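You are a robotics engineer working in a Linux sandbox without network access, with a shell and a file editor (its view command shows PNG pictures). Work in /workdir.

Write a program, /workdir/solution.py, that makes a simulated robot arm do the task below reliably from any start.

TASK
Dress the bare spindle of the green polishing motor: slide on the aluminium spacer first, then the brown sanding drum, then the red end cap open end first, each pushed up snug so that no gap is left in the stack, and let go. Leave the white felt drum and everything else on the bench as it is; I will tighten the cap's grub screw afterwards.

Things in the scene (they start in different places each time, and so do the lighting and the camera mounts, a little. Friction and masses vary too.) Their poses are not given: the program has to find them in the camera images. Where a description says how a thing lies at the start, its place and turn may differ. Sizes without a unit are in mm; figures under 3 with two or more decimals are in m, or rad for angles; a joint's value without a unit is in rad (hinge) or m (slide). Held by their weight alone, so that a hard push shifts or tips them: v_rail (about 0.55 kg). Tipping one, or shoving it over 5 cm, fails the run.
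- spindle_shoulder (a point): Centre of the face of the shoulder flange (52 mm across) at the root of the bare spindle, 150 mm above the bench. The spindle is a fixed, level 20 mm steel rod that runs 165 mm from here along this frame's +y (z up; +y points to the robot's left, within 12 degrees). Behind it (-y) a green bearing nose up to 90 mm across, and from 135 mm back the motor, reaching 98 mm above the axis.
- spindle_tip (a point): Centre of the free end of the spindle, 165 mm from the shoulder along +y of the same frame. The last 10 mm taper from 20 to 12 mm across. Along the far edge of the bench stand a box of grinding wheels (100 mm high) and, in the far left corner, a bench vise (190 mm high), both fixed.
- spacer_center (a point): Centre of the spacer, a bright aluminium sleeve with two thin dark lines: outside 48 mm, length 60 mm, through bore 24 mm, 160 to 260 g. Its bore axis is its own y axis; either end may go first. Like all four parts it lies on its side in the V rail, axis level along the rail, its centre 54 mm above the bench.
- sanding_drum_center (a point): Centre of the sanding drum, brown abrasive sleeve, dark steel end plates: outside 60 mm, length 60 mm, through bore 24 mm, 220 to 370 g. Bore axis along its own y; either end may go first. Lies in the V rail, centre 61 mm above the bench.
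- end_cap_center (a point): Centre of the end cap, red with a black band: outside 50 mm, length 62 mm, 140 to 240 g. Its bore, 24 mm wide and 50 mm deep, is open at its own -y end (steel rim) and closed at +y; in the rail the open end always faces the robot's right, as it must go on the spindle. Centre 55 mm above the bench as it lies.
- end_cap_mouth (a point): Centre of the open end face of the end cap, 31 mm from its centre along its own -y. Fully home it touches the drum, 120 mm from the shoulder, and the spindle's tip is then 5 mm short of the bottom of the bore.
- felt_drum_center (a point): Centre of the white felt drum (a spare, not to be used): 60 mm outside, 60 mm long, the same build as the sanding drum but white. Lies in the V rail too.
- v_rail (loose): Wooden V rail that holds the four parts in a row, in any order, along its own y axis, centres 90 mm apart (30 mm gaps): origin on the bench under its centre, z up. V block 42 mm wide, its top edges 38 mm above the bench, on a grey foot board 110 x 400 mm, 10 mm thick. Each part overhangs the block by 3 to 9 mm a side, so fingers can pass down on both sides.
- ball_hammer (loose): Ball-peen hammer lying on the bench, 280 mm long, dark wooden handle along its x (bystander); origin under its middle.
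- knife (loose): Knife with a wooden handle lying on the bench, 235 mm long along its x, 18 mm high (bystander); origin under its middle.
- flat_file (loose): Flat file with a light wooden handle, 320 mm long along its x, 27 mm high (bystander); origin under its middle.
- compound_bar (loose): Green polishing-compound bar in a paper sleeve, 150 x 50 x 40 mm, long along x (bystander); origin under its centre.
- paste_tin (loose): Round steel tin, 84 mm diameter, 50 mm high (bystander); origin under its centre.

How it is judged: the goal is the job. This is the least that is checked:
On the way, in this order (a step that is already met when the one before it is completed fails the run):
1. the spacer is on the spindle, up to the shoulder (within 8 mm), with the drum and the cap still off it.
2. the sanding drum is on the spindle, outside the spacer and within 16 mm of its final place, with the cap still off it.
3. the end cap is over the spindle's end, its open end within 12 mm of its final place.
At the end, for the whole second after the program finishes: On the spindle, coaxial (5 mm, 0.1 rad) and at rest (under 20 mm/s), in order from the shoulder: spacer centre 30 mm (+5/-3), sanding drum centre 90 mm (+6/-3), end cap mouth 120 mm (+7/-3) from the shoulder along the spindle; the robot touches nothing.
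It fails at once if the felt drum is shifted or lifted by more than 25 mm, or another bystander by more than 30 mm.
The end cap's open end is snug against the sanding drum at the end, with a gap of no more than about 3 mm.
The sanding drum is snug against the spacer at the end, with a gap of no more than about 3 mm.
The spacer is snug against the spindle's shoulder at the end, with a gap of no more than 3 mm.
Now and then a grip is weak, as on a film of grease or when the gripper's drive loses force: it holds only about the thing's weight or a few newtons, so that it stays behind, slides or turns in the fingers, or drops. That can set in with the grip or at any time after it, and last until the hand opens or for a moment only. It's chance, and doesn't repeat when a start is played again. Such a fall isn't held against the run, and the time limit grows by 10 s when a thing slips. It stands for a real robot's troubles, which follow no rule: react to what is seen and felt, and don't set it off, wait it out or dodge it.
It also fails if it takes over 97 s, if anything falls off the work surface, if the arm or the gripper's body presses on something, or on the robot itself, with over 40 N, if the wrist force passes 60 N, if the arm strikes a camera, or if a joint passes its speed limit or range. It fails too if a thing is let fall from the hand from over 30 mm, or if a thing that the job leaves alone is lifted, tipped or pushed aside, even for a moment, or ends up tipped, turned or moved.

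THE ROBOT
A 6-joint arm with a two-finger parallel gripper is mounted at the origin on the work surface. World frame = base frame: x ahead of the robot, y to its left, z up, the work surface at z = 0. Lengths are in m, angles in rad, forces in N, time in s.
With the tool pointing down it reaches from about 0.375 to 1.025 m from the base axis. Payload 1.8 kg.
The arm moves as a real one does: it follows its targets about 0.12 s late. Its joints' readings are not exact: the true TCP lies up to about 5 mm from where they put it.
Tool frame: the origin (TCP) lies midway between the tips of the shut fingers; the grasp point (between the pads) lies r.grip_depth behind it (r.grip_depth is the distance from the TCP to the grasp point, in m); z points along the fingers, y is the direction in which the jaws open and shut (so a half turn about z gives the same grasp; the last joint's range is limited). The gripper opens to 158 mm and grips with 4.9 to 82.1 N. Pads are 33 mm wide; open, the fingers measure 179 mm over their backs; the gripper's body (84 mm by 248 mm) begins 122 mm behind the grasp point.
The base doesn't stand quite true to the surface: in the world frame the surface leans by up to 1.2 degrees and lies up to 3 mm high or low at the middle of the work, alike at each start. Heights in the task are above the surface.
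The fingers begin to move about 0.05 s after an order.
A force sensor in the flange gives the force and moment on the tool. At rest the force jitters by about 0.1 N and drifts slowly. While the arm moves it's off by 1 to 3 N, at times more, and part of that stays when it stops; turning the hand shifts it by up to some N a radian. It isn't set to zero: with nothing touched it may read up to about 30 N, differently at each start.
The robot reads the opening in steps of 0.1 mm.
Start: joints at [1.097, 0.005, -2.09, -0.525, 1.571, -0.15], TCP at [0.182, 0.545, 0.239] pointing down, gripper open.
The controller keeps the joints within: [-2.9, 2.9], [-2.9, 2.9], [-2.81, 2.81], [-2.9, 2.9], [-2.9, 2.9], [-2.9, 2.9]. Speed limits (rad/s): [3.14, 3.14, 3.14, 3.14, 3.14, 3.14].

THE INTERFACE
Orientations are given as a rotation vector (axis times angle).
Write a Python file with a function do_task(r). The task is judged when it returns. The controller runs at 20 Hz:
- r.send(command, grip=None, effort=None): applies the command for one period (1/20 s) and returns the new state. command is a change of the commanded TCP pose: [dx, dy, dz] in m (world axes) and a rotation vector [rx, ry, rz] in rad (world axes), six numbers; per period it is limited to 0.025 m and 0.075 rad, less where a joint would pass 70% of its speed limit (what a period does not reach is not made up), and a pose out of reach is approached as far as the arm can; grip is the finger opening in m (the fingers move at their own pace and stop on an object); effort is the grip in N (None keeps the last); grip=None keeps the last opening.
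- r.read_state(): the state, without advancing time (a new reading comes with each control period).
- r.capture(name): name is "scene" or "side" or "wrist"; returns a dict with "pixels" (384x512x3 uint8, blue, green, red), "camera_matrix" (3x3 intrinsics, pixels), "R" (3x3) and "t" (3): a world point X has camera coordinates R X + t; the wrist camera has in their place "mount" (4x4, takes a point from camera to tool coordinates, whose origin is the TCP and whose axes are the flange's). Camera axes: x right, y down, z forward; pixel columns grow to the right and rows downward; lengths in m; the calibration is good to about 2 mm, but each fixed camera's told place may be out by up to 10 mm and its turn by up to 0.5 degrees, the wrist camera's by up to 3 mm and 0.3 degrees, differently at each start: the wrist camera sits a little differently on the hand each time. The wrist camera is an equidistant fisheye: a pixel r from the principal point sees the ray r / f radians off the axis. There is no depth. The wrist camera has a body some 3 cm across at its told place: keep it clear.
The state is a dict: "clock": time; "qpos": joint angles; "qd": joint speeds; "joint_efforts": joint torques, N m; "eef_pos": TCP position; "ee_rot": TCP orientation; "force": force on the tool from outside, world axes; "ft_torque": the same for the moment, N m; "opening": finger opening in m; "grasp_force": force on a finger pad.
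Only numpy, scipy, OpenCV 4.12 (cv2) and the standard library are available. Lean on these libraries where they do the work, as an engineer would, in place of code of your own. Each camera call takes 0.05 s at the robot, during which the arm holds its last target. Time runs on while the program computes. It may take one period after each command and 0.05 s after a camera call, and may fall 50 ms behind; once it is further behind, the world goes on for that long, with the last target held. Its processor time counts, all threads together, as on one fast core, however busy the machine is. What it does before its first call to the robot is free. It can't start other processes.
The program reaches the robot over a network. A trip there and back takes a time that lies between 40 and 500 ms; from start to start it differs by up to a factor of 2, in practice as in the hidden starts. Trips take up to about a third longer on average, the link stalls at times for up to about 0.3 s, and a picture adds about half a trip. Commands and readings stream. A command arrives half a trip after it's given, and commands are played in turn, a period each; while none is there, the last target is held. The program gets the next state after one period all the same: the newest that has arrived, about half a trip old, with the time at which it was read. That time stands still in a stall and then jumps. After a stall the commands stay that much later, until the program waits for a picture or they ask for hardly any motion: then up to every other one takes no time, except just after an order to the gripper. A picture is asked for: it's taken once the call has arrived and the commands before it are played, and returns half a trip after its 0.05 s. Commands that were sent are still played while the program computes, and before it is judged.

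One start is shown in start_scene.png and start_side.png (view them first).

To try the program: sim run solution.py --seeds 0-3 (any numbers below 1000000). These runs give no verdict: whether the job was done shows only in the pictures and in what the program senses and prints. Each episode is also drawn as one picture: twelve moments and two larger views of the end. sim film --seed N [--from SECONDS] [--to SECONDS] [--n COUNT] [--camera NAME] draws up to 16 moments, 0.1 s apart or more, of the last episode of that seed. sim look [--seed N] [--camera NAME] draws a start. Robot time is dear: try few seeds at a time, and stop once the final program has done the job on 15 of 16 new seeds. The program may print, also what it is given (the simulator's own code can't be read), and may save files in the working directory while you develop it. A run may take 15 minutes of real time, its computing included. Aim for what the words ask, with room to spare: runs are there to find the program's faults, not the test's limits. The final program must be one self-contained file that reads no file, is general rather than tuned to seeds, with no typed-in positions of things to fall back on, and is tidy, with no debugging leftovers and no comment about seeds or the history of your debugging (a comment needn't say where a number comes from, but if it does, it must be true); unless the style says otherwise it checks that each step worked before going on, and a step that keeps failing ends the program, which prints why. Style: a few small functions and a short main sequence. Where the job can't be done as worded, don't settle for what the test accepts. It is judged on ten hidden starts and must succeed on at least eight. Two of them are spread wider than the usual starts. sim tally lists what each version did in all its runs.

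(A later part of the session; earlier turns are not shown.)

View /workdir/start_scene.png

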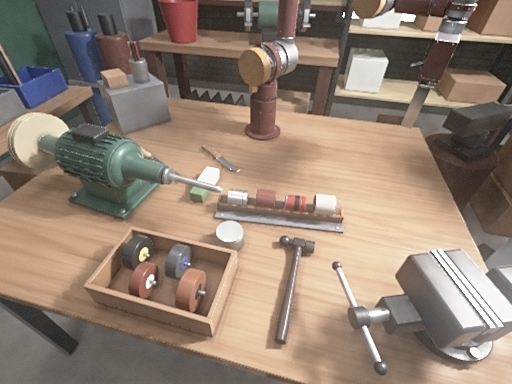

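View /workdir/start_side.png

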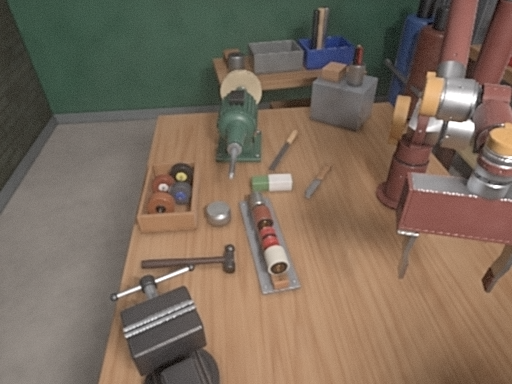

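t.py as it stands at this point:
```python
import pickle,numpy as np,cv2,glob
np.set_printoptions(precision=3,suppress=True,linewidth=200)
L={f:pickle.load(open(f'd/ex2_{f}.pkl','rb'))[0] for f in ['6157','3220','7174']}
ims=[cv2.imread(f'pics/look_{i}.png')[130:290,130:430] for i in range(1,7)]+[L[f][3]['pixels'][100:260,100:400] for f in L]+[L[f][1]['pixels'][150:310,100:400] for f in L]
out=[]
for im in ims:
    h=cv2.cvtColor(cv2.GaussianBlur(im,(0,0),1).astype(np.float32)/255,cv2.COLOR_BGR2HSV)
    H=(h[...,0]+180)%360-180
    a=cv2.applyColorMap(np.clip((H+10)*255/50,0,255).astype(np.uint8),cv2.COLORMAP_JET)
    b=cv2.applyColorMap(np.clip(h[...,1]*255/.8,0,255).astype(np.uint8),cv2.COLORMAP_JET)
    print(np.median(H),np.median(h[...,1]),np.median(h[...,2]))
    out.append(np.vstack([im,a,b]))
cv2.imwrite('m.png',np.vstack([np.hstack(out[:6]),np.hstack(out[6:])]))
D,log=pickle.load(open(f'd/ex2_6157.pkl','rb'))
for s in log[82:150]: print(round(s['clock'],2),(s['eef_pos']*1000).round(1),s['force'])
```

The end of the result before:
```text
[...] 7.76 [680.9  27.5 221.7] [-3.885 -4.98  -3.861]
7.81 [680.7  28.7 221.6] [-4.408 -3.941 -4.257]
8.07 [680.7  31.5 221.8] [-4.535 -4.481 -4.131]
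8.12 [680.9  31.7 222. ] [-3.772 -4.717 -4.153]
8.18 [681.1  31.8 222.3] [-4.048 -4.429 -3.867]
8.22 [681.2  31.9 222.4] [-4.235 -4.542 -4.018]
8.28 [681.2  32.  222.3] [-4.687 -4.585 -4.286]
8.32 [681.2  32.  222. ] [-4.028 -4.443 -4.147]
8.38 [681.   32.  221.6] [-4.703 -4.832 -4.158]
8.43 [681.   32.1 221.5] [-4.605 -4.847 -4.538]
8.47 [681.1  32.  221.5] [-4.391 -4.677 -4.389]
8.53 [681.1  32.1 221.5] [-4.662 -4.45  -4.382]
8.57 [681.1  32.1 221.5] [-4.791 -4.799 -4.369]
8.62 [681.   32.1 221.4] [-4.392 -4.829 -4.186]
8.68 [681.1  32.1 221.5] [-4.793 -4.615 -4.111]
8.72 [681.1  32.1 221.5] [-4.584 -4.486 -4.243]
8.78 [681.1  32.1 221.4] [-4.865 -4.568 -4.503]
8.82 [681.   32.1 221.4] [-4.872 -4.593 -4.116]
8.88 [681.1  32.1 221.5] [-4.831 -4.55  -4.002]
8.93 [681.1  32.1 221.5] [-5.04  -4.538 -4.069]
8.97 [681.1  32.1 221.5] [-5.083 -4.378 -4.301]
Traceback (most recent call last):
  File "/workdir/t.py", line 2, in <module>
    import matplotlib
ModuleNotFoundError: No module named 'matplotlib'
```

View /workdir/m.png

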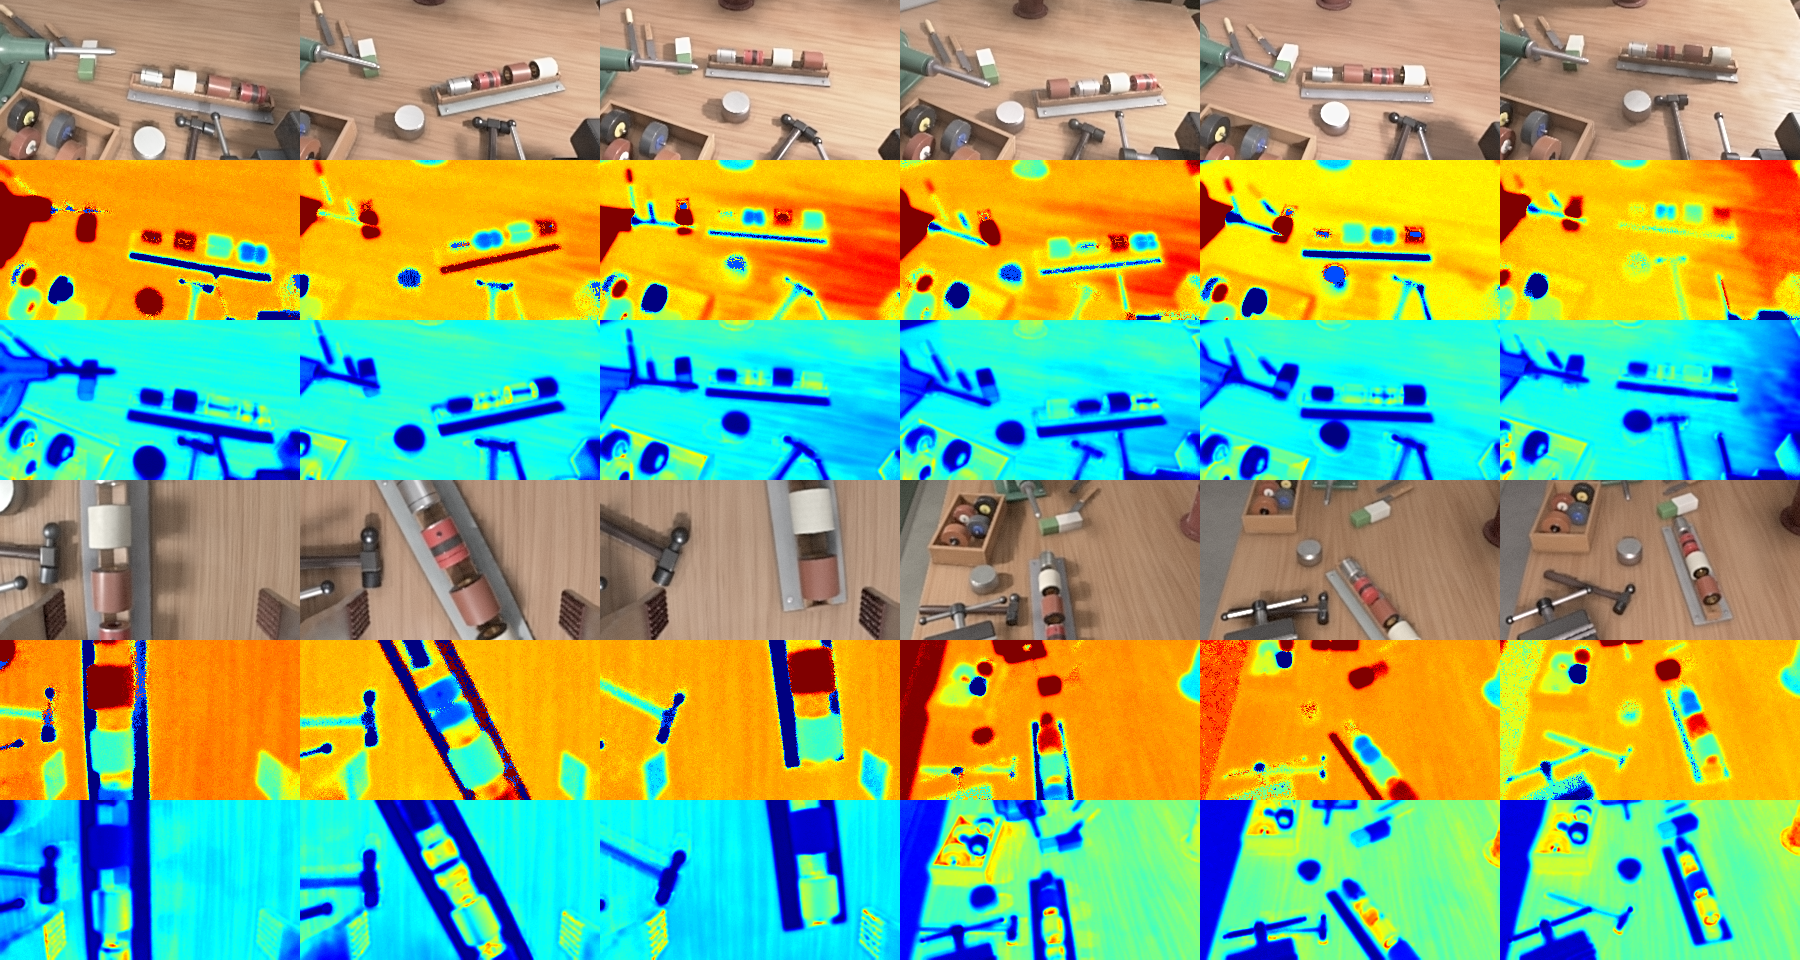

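```bash
cd /workdir; cat > vis.py <<'E'
"""Dress the polishing spindle: spacer, sanding drum, end cap, each pushed up snug.

Everything is located by fitting cylinder models to the pictures. A pose is the array
[x, y, z, yaw, pitch] of a cylinder's origin and axis; yaw = pitch = 0 points along world +y.
"""
from collections import namedtuple
from itertools import permutations

import cv2
import numpy as np
from scipy.spatial.transform import Rotation

# ---------------------------------------------------------------- models

# sides: (y0, r0, y1, r1) outlines; rims: (y, r, face), face = side on which the whole circle
# shows, 0 for neither; lines: (y, r) thin dark rings; paint: (y0, y1, r, colour).
Shape = namedtuple("Shape", "name radius length rest sides rims lines paint")


def sleeve(name, radius, length, rest, paint, bands=(), lines=()):
    h = length / 2
    return Shape(name, radius, length, rest, [(-h, radius, h, radius)],
                 [(-h, radius, -1), (h, radius, 1)] + [(y, radius, 0) for y in bands],
                 [(y, radius) for y in lines], [(a, b, radius, c) for a, b, c in paint])


SPACER = sleeve("spacer", .024, .060, .054, [(-.027, .027, "pale")], lines=(-.02, .02))
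DRUM = sleeve("sanding drum", .030, .060, .061, [(-.026, .026, "brown")])
CAP = sleeve("end cap", .025, .062, .055, [(-.027, -.004, "red"), (.002, .011, "dark"), (.016, .029, "red")],
             bands=(-.001, .014))
SPINDLE = Shape("spindle", .010, .165, .150,
                [(.012, .01, .085, .01), (.085, .01, .155, .01), (.155, .01, .165, .006)],
                [(0, .026, 1), (-.008, .026, 0), (.165, .006, 1)], [],
                [(.01, .16, .01, "pale"), (-.06, -.03, .028, "green")])
RAIL_SLOTS = np.array([-.135, -.045, .045, .135])


def axis_of(pose):
    yaw, pitch = pose[..., 3], pose[..., 4]
    return np.stack([-np.sin(yaw) * np.cos(pitch), np.cos(yaw) * np.cos(pitch), np.sin(pitch)], -1)


def unit(v):
    return v / np.linalg.norm(v, axis=-1, keepdims=True)


# ---------------------------------------------------------------- vision

def colour_maps(pixels):
    """How well each pixel matches each named colour, 0 to 1."""
    smooth = cv2.GaussianBlur(pixels.astype(np.float32) / 255, (0, 0), 1.0)
    hue, sat, val = cv2.split(cv2.cvtColor(smooth, cv2.COLOR_BGR2HSV))
    hue = (hue + 90) % 360 - 90
    ramp = lambda x, zero, one: np.clip((x - zero) / (one - zero), 0, 1)
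    return {"red": ramp(hue, -25, -15) * ramp(hue, 9, 5) * ramp(sat, .2, .32) * ramp(val, .2, .3),
            "brown": ramp(hue, 5, 9) * ramp(hue, 20, 16) * ramp(sat, .16, .26) * ramp(val, .15, .25),
            "green": ramp(hue, 80, 110) * ramp(hue, 190, 170) * ramp(sat, .1, .2),
            "pale": ramp(sat, .24, .14) * ramp(val, .15, .3),
            "dark": ramp(val, .55, .4) * ramp(sat, .45, .3)}


class View:
    """One picture with its camera placed in the world."""

    def __init__(self, shot, tool=None):
        self.K, self.pixels, self.fisheye = shot["camera_matrix"], shot["pixels"], "mount" in shot
        if self.fisheye:
            camera = tool @ shot["mount"]
            self.R, self.eye = camera[:3, :3].T, camera[:3, 3]
        else:
            self.R, self.eye = shot["R"], -shot["R"].T @ shot["t"]
        self.colours = colour_maps(self.pixels)
        lab = cv2.cvtColor(self.pixels.astype(np.float32) / 255, cv2.COLOR_BGR2Lab) * np.float32([1, 3, 3])
        self.lab, self.filtered = lab, {}

    def project(self, points):
        c = (points - self.eye) @ self.R.T
        off_axis = np.hypot(c[..., 0], c[..., 1]) + 1e-9
        scale = np.arctan2(off_axis, c[..., 2]) / off_axis if self.fisheye else 1 / c[..., 2]
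        return (c[..., :2] * (scale * self.K[0, 0])[..., None] + self.K[:2, 2]).astype(np.float32)

    def derivatives(self, blur):
        """Colour gradients (x, y) and a map of thin dark lines, at one scale."""
        if blur not in self.filtered:
            lab = cv2.GaussianBlur(self.lab, (0, 0), blur)
            light = self.lab[..., 0]
            groove = cv2.morphologyEx(light, cv2.MORPH_BLACKHAT, np.ones((5, 5), np.uint8))
            self.filtered[blur] = (cv2.Scharr(lab, -1, 1, 0, scale=blur / 32), cv2.Scharr(lab, -1, 0, 1, scale=blur / 32),
                                   cv2.GaussianBlur(groove, (0, 0), blur) * blur)
        return self.filtered[blur]


def sample(image, uv):
    """Values of an image at an (n, m, 2) array of pixels; zero outside the picture."""
    return np.concatenate([cv2.remap(image, uv[i:i + 30000], None, cv2.INTER_LINEAR)
                           for i in range(0, len(uv), 30000)])


def outline(shape, poses, eye):
    """Model points that a camera at `eye` sees, for many poses: {kind: (points, tangents)}."""
    centre, axis = poses[:, None, :3], axis_of(poses)[:, None]
    along = np.sum((eye - centre) * axis, -1, keepdims=True)
    across = eye - centre - along * axis
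    distance = np.linalg.norm(across, axis=-1, keepdims=True)
    front = across / distance
    side = np.cross(axis, front)
    span = lambda a, b, n: a + (b - a) * ((np.arange(n) + .5) / n)[None, :, None]
    limb = lambda r: np.arccos(r / distance)
    on = lambda y, r, angle: centre + y * axis + r * (np.cos(angle) * front + np.sin(angle) * side)
    ring = lambda y, r, angle: (on(y, r, angle), np.cos(angle) * side - np.sin(angle) * front)
    edges = []
    for y0, r0, y1, r1 in shape.sides:
        n = int(np.clip((y1 - y0) / .004, 3, 14))
        for sign in (-1, 1):
            points = on(span(y0, y1, n), span(r0, r1, n), sign * limb(r0))
            edges.append((points, np.gradient(points, axis=1)))
    for y, r, face in shape.rims:
        edges.append(ring(y, r, span(-1, 1, 12 if r > .01 else 4) * limb(r)))
    lines = [ring(y, r, span(-.8, .8, 10) * limb(r)) for y, r in shape.lines]
    paint = [(np.concatenate([on(span(y0, y1, 5), r, k * limb(r)) for k in (-.6, -.2, .2, .6)], 1), colour, y1 - y0)
             for y0, y1, r, colour in shape.paint]
    return edges, lines, paint


def evidence(shape, poses, view, blur):
    """Edge, dark line and colour support for each pose, each 0 to 1."""
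    edges, lines, paint = outline(shape, poses, view.eye)
    gx, gy, groove = view.derivatives(blur)
    points, tangents = (np.concatenate(part, 1) for part in zip(*edges))
    uv = view.project(points)
    t = unit(view.project(points + 1e-3 * unit(tangents)) - uv + 1e-6)
    step = np.linalg.norm(sample(gx, uv) * t[..., 1:] - sample(gy, uv) * t[..., :1], axis=-1)
    edge = np.mean(step / (step + 6), 1)
    line = np.zeros(len(poses))
    for points, _ in lines:
        depth = sample(groove, view.project(points))
        line += np.mean(depth / (depth + 8), 1) / len(lines)
    colour = np.average([sample(view.colours[c], view.project(p)).mean(1) for p, c, _ in paint], 0,
                        [w for _, _, w in paint])
    return edge, line, colour


def score(shape, poses, views, blur):
    return np.mean([np.dot([1, .5, .25], evidence(shape, poses, view, blur)) for view in views], 0)


def grid(centre, spans, steps):
    axes = [c + s * np.arange(-round(w / s), round(w / s) + 1) if w else [c] for c, w, s in zip(centre, spans, steps)]
    return np.stack(np.meshgrid(*axes, indexing="ij"), -1).reshape(-1, len(axes))


def refine(merit, start, spread, rounds=8, count=150):
    """Cross-entropy search for the best `merit` near `start`; a zero spread holds a parameter."""
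    rng = np.random.default_rng(0)
    mean, cov = np.array(start, float), np.diag(np.square(spread))
    for _ in range(rounds):
        trials = rng.multivariate_normal(mean, cov, count, method="eigh", check_valid="ignore")
        elite = trials[np.argsort(merit(trials))[-count // 8:]]
        cov = .85 * (elite - mean).T @ (elite - mean) / len(elite) + .15 * cov
        mean = elite.mean(0)
    return mean


def locate(shape, views, guess, reach, turn, lift=0., tilt=0.):
    """Best pose within `reach` and `turn` of a guess; height and pitch are free by `lift` and `tilt`."""
    step = .004
    trials = grid(guess, [reach, reach, 0, turn, 0], [step, step, 1, 2 * step / shape.length, 1])
    best = trials[np.argmax(score(shape, trials, views[:1], 2.))]
    spread = np.array([.002, .002, lift, min(turn, .003 / shape.length), tilt])
    best = refine(lambda p: score(shape, p, views, 2.), best, spread, 4)
    return refine(lambda p: score(shape, p, views, .8), best, spread / 2)


def marked(view, poses, offsets, colour, blur):
    """Colour match at points given in the frames of many level poses, one column for each point."""
    x, y, z = np.transpose(offsets)
    cos, sin = np.cos(poses[:, 3:4]), np.sin(poses[:, 3:4])
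    points = poses[:, None, :3] + np.stack([x * cos - y * sin, x * sin + y * cos, z + 0 * cos], -1)
    return sample(cv2.GaussianBlur(view.colours[colour], (0, 0), blur), view.project(points))


def spot_spindle(view):
    """Rough spindle pose from a fixed camera: a thin steel rod that leaves a green nose."""
    def merit(poses):
        at = lambda colour, xs, ys: marked(view, poses, [(x, y, 0) for x in xs for y in ys], colour, 1.5).mean(1)
        rod = (.03, .07, .11, .15)
        return (at("pale", [0], rod) - at("pale", [-.035, .035], rod) - .3 * at("pale", [0], [.19])
                + at("green", [0], [-.03, -.08, -.2]) - at("green", [0], [0, .03]))
    poses = grid([.62, -.15, SPINDLE.rest, 0, 0], [.27, .27, 0, .36, 0], [.012, .015, 1, .09, 1])
    best = refine(merit, poses[np.argmax(merit(poses))], [.006, .008, 0, .05, 0], 5)
    return best, merit(best[None])[0]


def spot_rail(view):
    """Rough rail pose from a fixed camera: a red, a brown and two pale parts in a row on a grey board."""
    def merit(poses):
        slots = {c: marked(view, poses, [(0, y, 0) for y in RAIL_SLOTS], c, 3.) for c in ("red", "brown", "pale")}
        rows = [slots["red"][:, a] * 1.5 + slots["brown"][:, b] + slots["pale"][:, c] + slots["pale"][:, d]
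                for a, b, c, d in permutations(range(4)) if c < d]
        board = marked(view, poses, [(.04, y, -.047) for y in (-.18, -.06, .06, .18)], "pale", 2.)
        return np.max(rows, 0) + board.sum(1) / 2
    poses = grid([.58, .22, .057, 0, 0], [.27, .3, 0, .8, 0], [.015, .02, 1, .1, 1])
    best = refine(merit, poses[np.argmax(merit(poses))], [.008, .01, 0, .05, 0], 5)
    return best, merit(best[None])[0]
E
cat > dv.py <<'E'
from vis import *
import pickle,time
np.set_printoptions(precision=4,suppress=True,linewidth=200)
def tool(s):
    T=np.eye(4);T[:3,:3]=Rotation.from_rotvec(s['ee_rot']).as_matrix();T[:3,3]=s['eef_pos'];return T
def draw(view,shape,pose,size=110,k=4):
    e,l,p=outline(shape,pose[None],view.eye)
    pts=view.project(np.concatenate([x[0] for x in e+l],1))[0]
    c=(pts.min(0)+pts.max(0))/2; z=400/max(size,np.ptp(pts,axis=0).max()*1.15)
    M=np.array([[z,0,200-c[0]*z],[0,z,200-c[1]*z]])
    im=cv2.warpAffine(view.pixels,M,(400,400),flags=cv2.INTER_CUBIC)
    for q in pts: cv2.circle(im,tuple(int(v) for v in ((q-c)*z+200)*8),10,(0,255,0),-1,cv2.LINE_AA,3)
    return im
def sheet(ims,n=5,name='m.png'):
    ims=list(ims)+[ims[0]*0]*(-len(ims)%n)
    cv2.imwrite(name,np.vstack([np.hstack(ims[i:i+n]) for i in range(0,len(ims),n)]))
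E
cat > t.py <<'E'
from dv import *
ims=[]
for f in ['6157','3220','7174']:
    D=pickle.load(open(f'd/ex2_{f}.pkl','rb'))[0]
    t=time.time();V=[View(c,tool(c['s'])) for c in D];print(time.time()-t)
    t=time.time();sp,m=spot_spindle(V[0]);print(sp,m,time.time()-t)
    t=time.time();ra,m=spot_rail(V[0]);print(ra,m,time.time()-t)
    t=time.time();s2=locate(SPINDLE,[V[6],V[5]],sp,.028,.1,.004,.01);print(s2,time.time()-t,evidence(SPINDLE,s2[None],V[6],.8))
    ims+=[draw(V[6],SPINDLE,s2),draw(V[5],SPINDLE,s2)]
    for P in (SPACER,DRUM,CAP):
        res=[]
        for y in RAIL_SLOTS:
            g=ra.copy();g[:3]+=y*axis_of(ra);g[2]=P.rest
            t=time.time();p=locate(P,[V[3]],g,.024,.1);res.append((score(P,p[None],[V[3]],.8)[0],p))
            print(P.name,p,np.ravel(evidence(P,p[None],V[3],.8)),time.time()-t)
        ims.append(draw(V[3],P,max(res,key=lambda x:x[0])[1],70))
sheet(ims)
E
OMP_NUM_THREADS=1 python3 t.py
```

View /workdir/m.png

```text
0.6096775531768799
[ 0.622  -0.1051  0.15    0.1299  0.    ] 1.4391996 0.16991066932678223
[0.5818 0.2949 0.057  0.0243 0.    ] 5.8032427 0.1989598274230957
[ 0.6229 -0.0979  0.1521  0.18    0.0088] 0.5492031574249268 (array([0.4943], dtype=float32), array([0.]), array([0.9343]))
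spacer [0.5937 0.1718 0.054  0.0355 0.    ] [0.415  0.2638 1.    ] 0.19891142845153809
spacer [0.5827 0.2654 0.054  0.016  0.    ] [0.4531 0.0444 1.    ] 0.14810967445373535
spacer [ 0.596   0.3598  0.054  -0.0757  0.    ] [0.3474 0.1177 0.5019] 0.14745450019836426
spacer [ 0.5713  0.43    0.054  -0.0216  0.    ] [0.537  0.29   0.2248] 0.14154934883117676
sanding drum [0.588  0.1754 0.061  0.0774 0.    ] [0.3835 0.     0.    ] 0.11836361885070801
sanding drum [0.5744 0.2651 0.061  0.0103 0.    ] [0.4883 0.     0.    ] 0.11628127098083496
sanding drum [0.5728 0.3569 0.061  0.0256 0.    ] [0.5173 0.     0.985 ] 0.11602163314819336
sanding drum [ 0.5787  0.4118  0.061  -0.1572  0.    ] [0.4512 0.     0.1193] 0.11498188972473145
end cap [0.5936 0.1739 0.055  0.0038 0.    ] [0.3562 0.     0.    ] 0.2063436508178711
end cap [0.5938 0.2366 0.055  0.0838 0.    ] [0.3045 0.     0.    ] 0.2157728672027588
end cap [0.5696 0.3595 0.055  0.0501 0.    ] [0.3598 0.     0.0187] 0.19053077697753906
end cap [ 0.5716  0.4468  0.055  -0.0067  0.    ] [0.5867 0.     0.8943] 0.19228816032409668
0.4888937473297119
[ 0.6315 -0.1627  0.15    0.0426  0.    ] 1.4770128 0.13706111907958984
[0.5017 0.3291 0.057  0.4761 0.    ] 5.616354 0.1486363410949707
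[ 0.6269 -0.1625  0.1498 -0.0786  0.0143] 0.43476223945617676 (array([0.5184], dtype=float32), array([0.]), array([0.6136]))
spacer [0.5642 0.2112 0.054  0.4845 0.    ] [0.4684 0.3091 0.905 ] 0.16335463523864746
spacer [0.523  0.2906 0.054  0.4813 0.    ] [0.6843 0.2407 0.136 ] 0.14920282363891602
spacer [0.5037 0.3796 0.054  0.4154 0.    ] [0.3724 0.1619 0.4997] 0.15010285377502441
spacer [0.4397 0.4609 0.054  0.4179 0.    ] [0.4722 0.0326 1.    ] 0.14392948150634766
sanding drum [0.5792 0.2204 0.061  0.5108 0.    ] [0.4826 0.     0.    ] 0.12134623527526855
sanding drum [0.518  0.2862 0.061  0.4863 0.    ] [0.45   0.     0.0087] 0.1256849765777588
sanding drum [0.4786 0.374  0.061  0.487  0.    ] [0.588  0.     0.9847] 0.12001180648803711
sanding drum [0.4377 0.4521 0.061  0.4857 0.    ] [0.4811 0.     0.    ] 0.12056732177734375
end cap [0.5494 0.2375 0.055  0.5029 0.    ] [0.3702 0.     0.1368] 0.2051374912261963
end cap [0.5239 0.2885 0.055  0.4842 0.    ] [0.6468 0.     0.9825] 0.20726346969604492
end cap [0.4809 0.3796 0.055  0.4443 0.    ] [0.4133 0.     0.0007] 0.19888782501220703
end cap [0.4512 0.4327 0.055  0.4085 0.    ] [0.3898 0.     0.    ] 0.20095419883728027
0.351215124130249
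[ 0.6549 -0.1499  0.15    0.2231  0.    ] 1.6674898 0.13696646690368652
[0.4352 0.1929 0.057  0.1543 0.    ] 6.0903883 0.15079712867736816
[ 0.6457 -0.1423  0.1502  0.1231  0.0325] 0.42745304107666016 (array([0.5517], dtype=float32), array([0.]), array([0.6833]))
spacer [0.436  0.0661 0.054  0.0428 0.    ] [0.3596 0.1749 0.9906] 0.16268253326416016
spacer [0.4394 0.1523 0.054  0.1271 0.    ] [0.6201 0.2337 0.118 ] 0.15397071838378906
spacer [0.4308 0.243  0.054  0.1431 0.    ] [0.4469 0.0355 1.    ] 0.1594092845916748
spacer [0.4156 0.3412 0.054  0.1381 0.    ] [0.4747 0.1058 0.    ] 0.15033268928527832
sanding drum [0.4395 0.0965 0.061  0.1078 0.    ] [0.422 0.    0.   ] 0.12811994552612305
sanding drum [0.4319 0.1557 0.061  0.1314 0.    ] [0.5477 0.     0.0043] 0.12714099884033203
sanding drum [0.427  0.2426 0.061  0.1422 0.    ] [0.5067 0.     0.    ] 0.12094283103942871
sanding drum [0.413  0.3376 0.061  0.1472 0.    ] [0.5939 0.     1.    ] 0.11928558349609375
end cap [0.433  0.0926 0.055  0.0841 0.    ] [0.3749 0.     0.1506] 0.1936507225036621
end cap [0.4398 0.151  0.055  0.1425 0.    ] [0.608  0.     0.9898] 0.19468975067138672
end cap [0.4333 0.2131 0.055  0.1529 0.    ] [0.3191 0.     0.0214] 0.19324851036071777
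end cap [0.4214 0.3027 0.055  0.1473 0.    ] [0.3495 0.     0.0933] 0.19300150871276855
```

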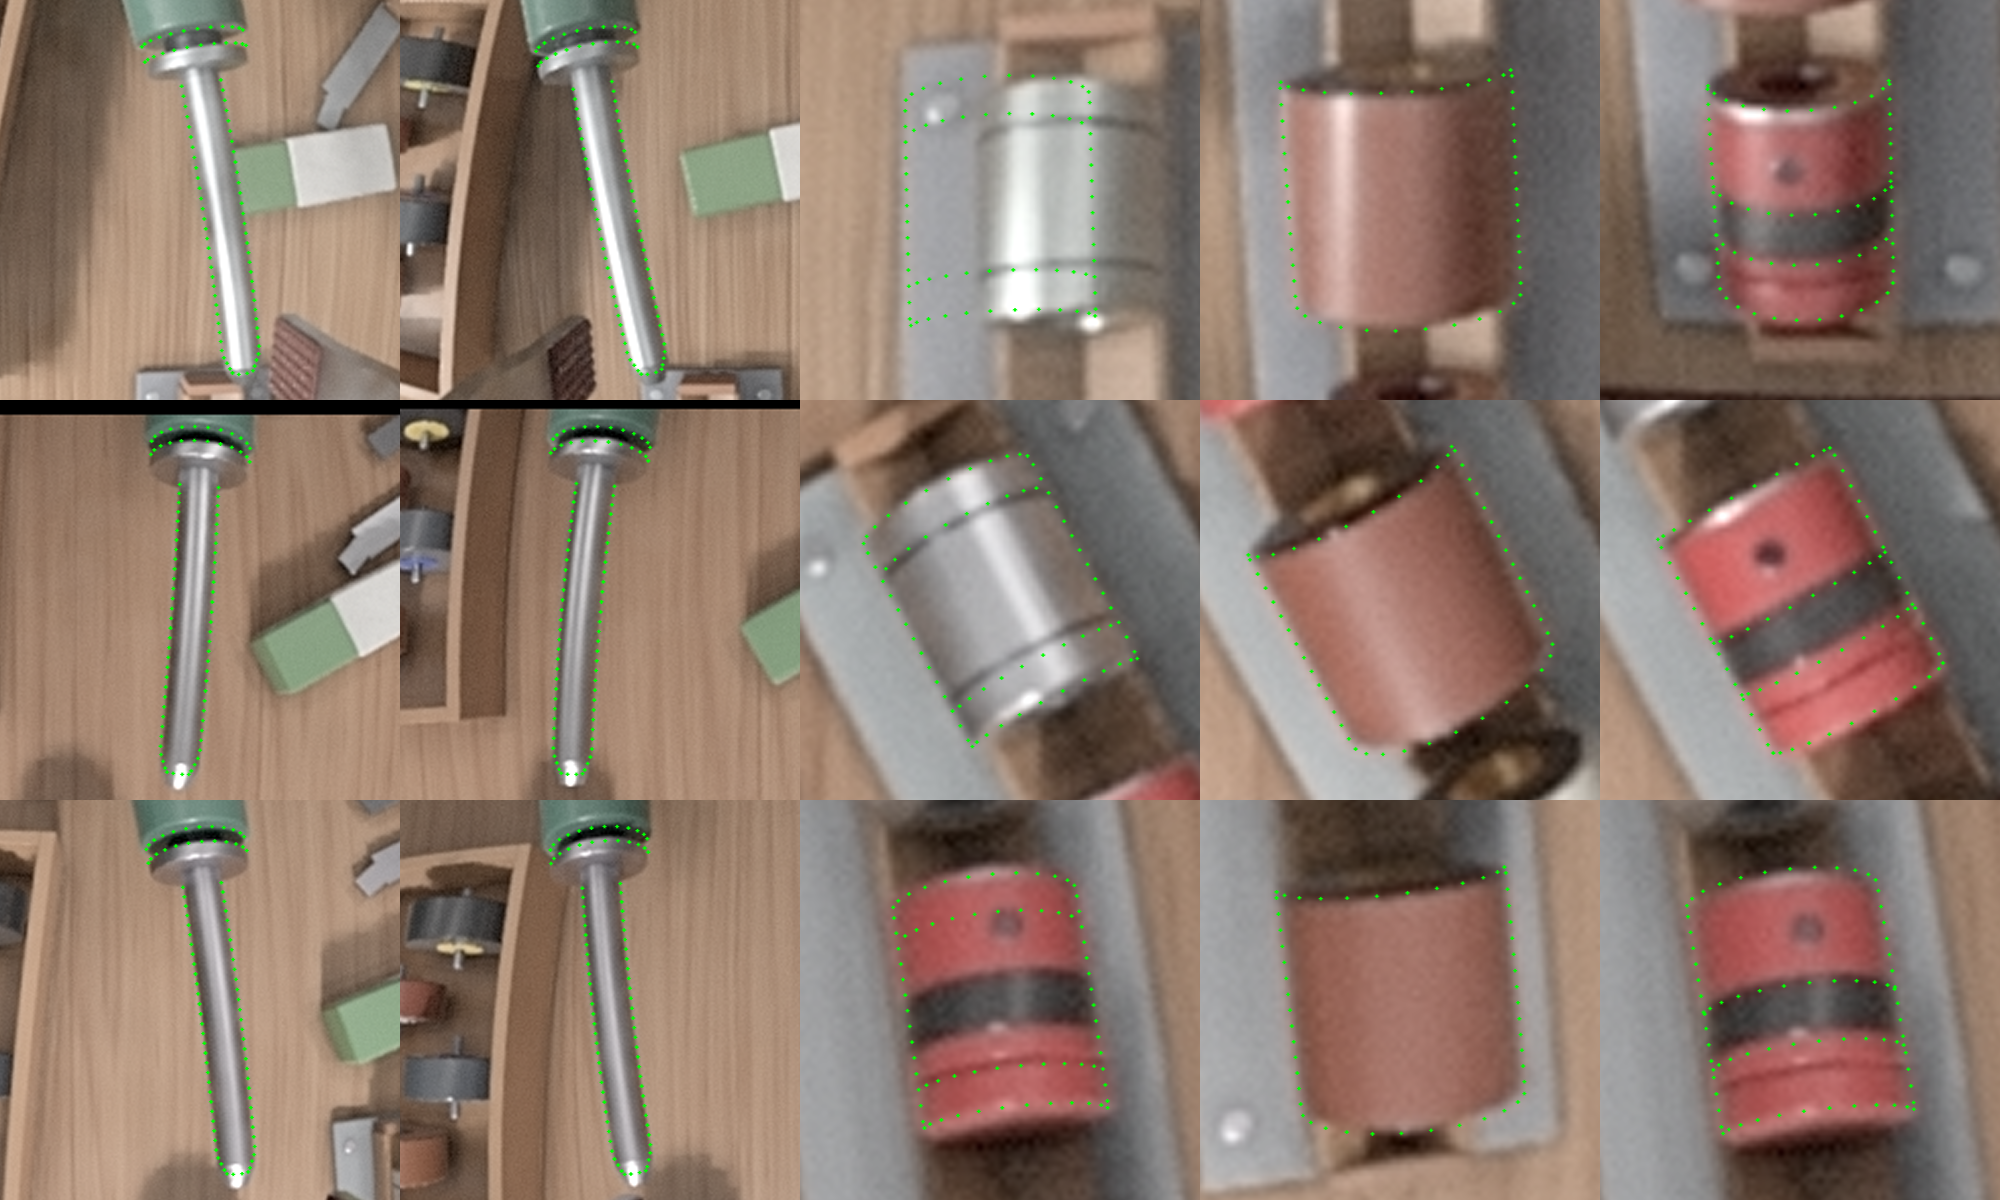

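```bash
cd /workdir; cat > t.py <<'E'
from dv import *
ims=[]
ROD=SPINDLE._replace(rims=[(.165,.006,1),(0,.026,1)],paint=[(.01,.16,.01,'pale')])
def ortho(view,pose,y0,y1,r,w=.045,k=6000):
    ys=np.arange(y0,y1,1/k);xs=np.arange(-w,w,1/k)
    a=axis_of(pose);c=pose[:3]
    f=view.eye-c;f=unit(f-a*(f@a));s=np.cross(a,f)
    P=c+ys[None,:,None]*a+xs[:,None,None]*s+np.sqrt(np.clip(r*r-xs**2,0,1))[:,None,None]*f
    im=cv2.remap(view.pixels,view.project(P),None,cv2.INTER_CUBIC)
    for y in np.arange(np.ceil(y0*200)/200,y1,.005):
        u=int((y-y0)*k);cv2.line(im,(u,len(xs)//2-8),(u,len(xs)//2+8),(0,255,0) if abs(y)>1e-6 else (255,0,0),1)
    for x in np.arange(-w,w,.005): cv2.line(im,(0,int((x+w)*k)),(len(ys),int((x+w)*k)),(0,255,255),1) if abs(abs(x)-.03)<1e-6 else 0
    return im
rows=[]
for f,sp,cap,spa in [('6157',[0.6213,-0.089,0.1521,0.18,0.0088],[0.5716,0.4468,0.055,0.02,0],[0.579,0.174,0.054,0.02,0]),('3220',[0.6275,-0.155,0.1498,-0.0786,0.0143],[0.5239,0.2885,0.055,0.4842,0],[0.5642,0.2112,0.054,0.4845,0]),('7174',[0.6449,-0.135,0.1502,0.1231,0.02],[0.4398,0.151,0.055,0.1425,0],[.452,.061,.054,.14,0])]:
    D=pickle.load(open(f'd/ex2_{f}.pkl','rb'))[0]
    V=[View(c,tool(c['s'])) for c in D]
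    s=refine(lambda p:score(ROD,p,V[5:7],.8),sp,[.001,.002,.002,.01,.01],12);print(s)
    c=refine(lambda p:score(CAP._replace(rims=CAP.rims[:2]),p,V[3:5],.8),cap,[.001,.002,.002,.01,0],12);print(c)
    q=refine(lambda p:score(SPACER._replace(lines=[]),p,V[3:5],.8),spa,[.001,.002,.002,.01,0],12);print(q)
    rows.append(np.hstack([ortho(V[6],s,-.06,.02,.026),ortho(V[6],s,.14,.18,.006),ortho(V[3 if f=='6157' else 4],c,-.04,.04,.025),ortho(V[4],q,-.04,.04,.024)]))
cv2.imwrite('m.png',np.vstack(rows))
E
OMP_NUM_THREADS=1 python3 t.py
```

View /workdir/m.png

```text
[ 0.6217 -0.0908  0.1521  0.1817  0.0029]
[0.5713 0.4476 0.0545 0.0067 0.    ]
[ 0.5717  0.172   0.0445 -0.0297  0.    ]
[ 0.628  -0.1561  0.1507 -0.0714  0.003 ]
[0.5225 0.2914 0.0486 0.49   0.    ]
[0.5639 0.2109 0.0512 0.474  0.    ]
[ 0.6452 -0.1358  0.1518  0.1244  0.0166]
[0.4365 0.152  0.0463 0.1481 0.    ]
[0.4483 0.0623 0.0432 0.1462 0.    ]
```

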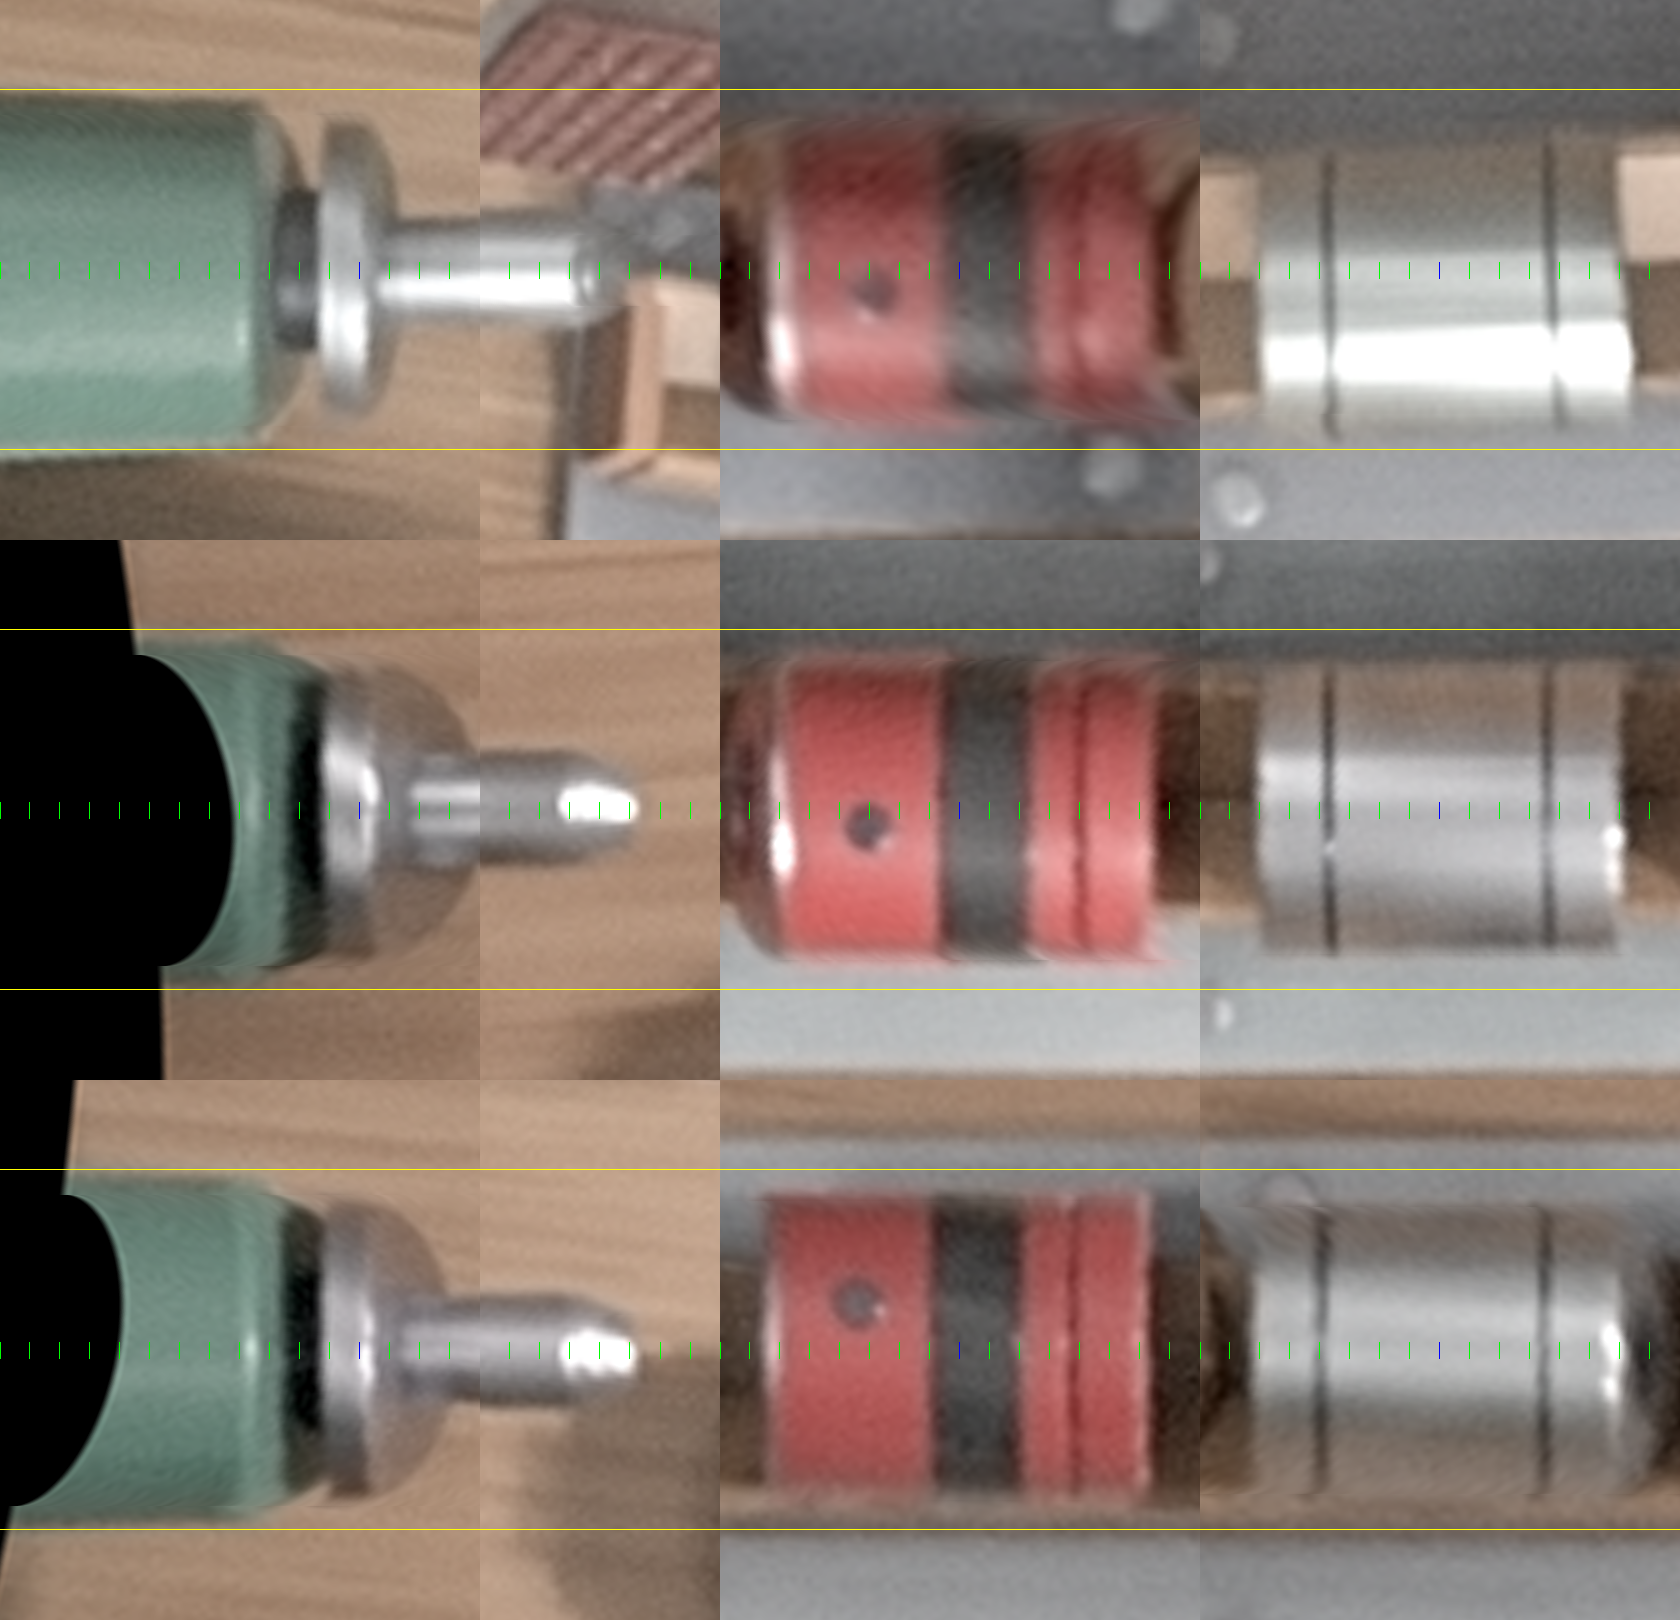

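```bash
cd /workdir; python3 - <<'E'
s=open('vis.py').read()
a=s.index('SPACER = ');b=s.index('RAIL_SLOTS')
s=s[:a]+'''SPACER = sleeve("spacer", .024, .060, .054, [(-.027, .027, "pale")], lines=(-.018, .018))
DRUM = sleeve("sanding drum", .030, .060, .061, [(-.026, .026, "brown")])
FELT = sleeve("felt drum", .030, .060, .061, [(-.026, .026, "pale")])
CAP = sleeve("end cap", .025, .062, .055, [(-.027, -.005, "red"), (-.001, .009, "dark"), (.013, .029, "red")],
             bands=(-.003, .0113), lines=(.02,))
SPINDLE = Shape("spindle", .010, .165, .150,
                [(.015, .01, .085, .01), (.085, .01, .155, .01), (.155, .01, .165, .006), (-.008, .026, 0, .026),
                 (-.045, .029, -.02, .027)],
                [(0, .026, 1), (-.008, .026, 0), (.165, .006, 1)], [],
                [(.015, .16, .01, "pale"), (-.007, -.001, .026, "pale"), (-.035, -.021, .027, "green")])
'''+s[b:]
s=s.replace('''colour, y1 - y0)
''','''colour)
''').replace('''    colour = np.average([sample(view.colours[c], view.project(p)).mean(1) for p, c, _ in paint], 0,
                        [w for _, _, w in paint])''','''    colour = np.mean([sample(view.colours[c], view.project(p)).mean(1) for p, c in paint], 0)''')
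s+='''

def shifted(pose, x=0., y=0., z=0.):
    """The pose moved along its own axes."""
    return np.r_[pose[:3] + turn_of(pose).apply([x, y, z]), pose[3:]]


def turn_of(pose):
    return Rotation.from_euler("ZX", pose[3:5])


def slot_poses(rail, y, part):
    return np.c_[rail[:, :3] + y * axis_of(rail) + [0, 0, part.rest - .057], rail[:, 3:]]


def read_rail(view, rough):
    """Poses of the four parts, by name, from a wrist picture of the whole rail."""
    found, index = {}, {}
    for part, colour in ((CAP, "red"), (DRUM, "brown")):
        near = grid(rough, [.02, .02, 0, 0, 0], [.01, .01, 1, 1, 1])
        match = marked(view, near, [(0, y, 0) for y in RAIL_SLOTS], colour, 6.)
        index[part.name] = i = int(np.argmax(match.max(0)))
        found[part.name] = locate(part, [view], slot_poses(rough[None], RAIL_SLOTS[i], part)[0], .028, .12)
    (i, a), (j, b) = sorted((index[p.name], found[p.name]) for p in (CAP, DRUM))
    rail = np.r_[a[:2], rough[2], np.arctan2(a[0] - b[0], b[1] - a[1]), 0]
    rail[:3] -= RAIL_SLOTS[i] * axis_of(rail)
    others = [k for k in range(4) if k not in (i, j)]
    fits = []
    for spacer_slot, felt_slot in (others, others[::-1]):
        row = list(zip((CAP, DRUM, SPACER, FELT), RAIL_SLOTS[[index[CAP.name], index[DRUM.name], spacer_slot, felt_slot]]))
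        merit = lambda poses, blur: sum(score(p, slot_poses(poses, y, p), [view], blur) for p, y in row)
        best = refine(lambda p: merit(p, 1.5), rail, [.001, .002, .005, .01, 0], 4, 80)
        fits.append((merit(best[None], .8)[0], best, row))
    print([f[0] for f in fits])
    _, best, row = max(fits, key=lambda fit: fit[0])
    best = refine(lambda poses: sum(score(p, slot_poses(poses, y, p), [view], .8) for p, y in row), best, [.001, .001, .003, .005, .005], 6, 100)
    return {p.name: slot_poses(best[None], y, p)[0] for p, y in row}


def jaw_offset(view, opening, depth):
    """How far to the side the middle between the pads appears in a picture placed in the tool frame."""
    middles = []
    for sign in (-1, 1):
        x, y = np.meshgrid(np.arange(-.03, .03, .0005), sign * opening / 2 + np.arange(-.018, .018, .0005))
        uv = view.project(np.stack([x, y, np.full_like(x, -depth)], -1))
        pad = sample(np.maximum(view.colours["red"], view.colours["brown"]), uv)
        middles.append(np.average(y, weights=pad))
    print(middles)
    return np.mean(middles)
'''
s=s.replace("sorted((index[p.name], found[p.name]) for p in (CAP, DRUM))","sorted(((index[p.name], found[p.name]) for p in (CAP, DRUM)), key=lambda item: item[0])")
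open('vis.py','w').write(s)
E
cat > t.py <<'E'
from dv import *
ims=[]
for f in ['6157','3220','7174']:
    D=pickle.load(open(f'd/ex2_{f}.pkl','rb'))[0]
    V=[View(c,tool(c['s'])) for c in D]
    for i in (2,5,6): print('jaw',jaw_offset(View(D[i],np.eye(4)),D[i]['s']['opening'],.0115))
    sp,m=spot_spindle(V[0]);ra,m=spot_rail(V[0])
    t=time.time();s2=locate(SPINDLE,[V[6],V[5]],sp,.028,.1,.004,.01);print(s2,time.time()-t,evidence(SPINDLE,s2[None],V[6],.8))
    for v in V[5:7]:print(refine(lambda p:score(SPINDLE,p,[v],.8),s2,[.001,.001,.002,.003,0]))
    ims+=[draw(V[6],SPINDLE,s2),draw(V[5],SPINDLE,s2)]
    t=time.time();R=read_rail(V[3],ra);print(R,time.time()-t)
    for P in (SPACER,DRUM,CAP): ims.append(draw(V[3],P,R[P.name],70))
sheet(ims)
E
OMP_NUM_THREADS=1 python3 t.py
```

View /workdir/m.png

```text
Traceback (most recent call last):
  File "/workdir/t.py", line 6, in <module>
    for i in (2,5,6): print('jaw',jaw_offset(View(D[i],np.eye(4)),D[i]['s']['opening'],.0115))
                                  ~~~~~~~~~~^^^^^^^^^^^^^^^^^^^^^^^^^^^^^^^^^^^^^^^^^^^^^^^^^
  File "/workdir/vis.py", line 252, in jaw_offset
    middles.append(np.average(y, weights=pad))
                   ~~~~~~~~~~^^^^^^^^^^^^^^^^
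ZeroDivisionError: Weights sum to zero, can't be normalized
```

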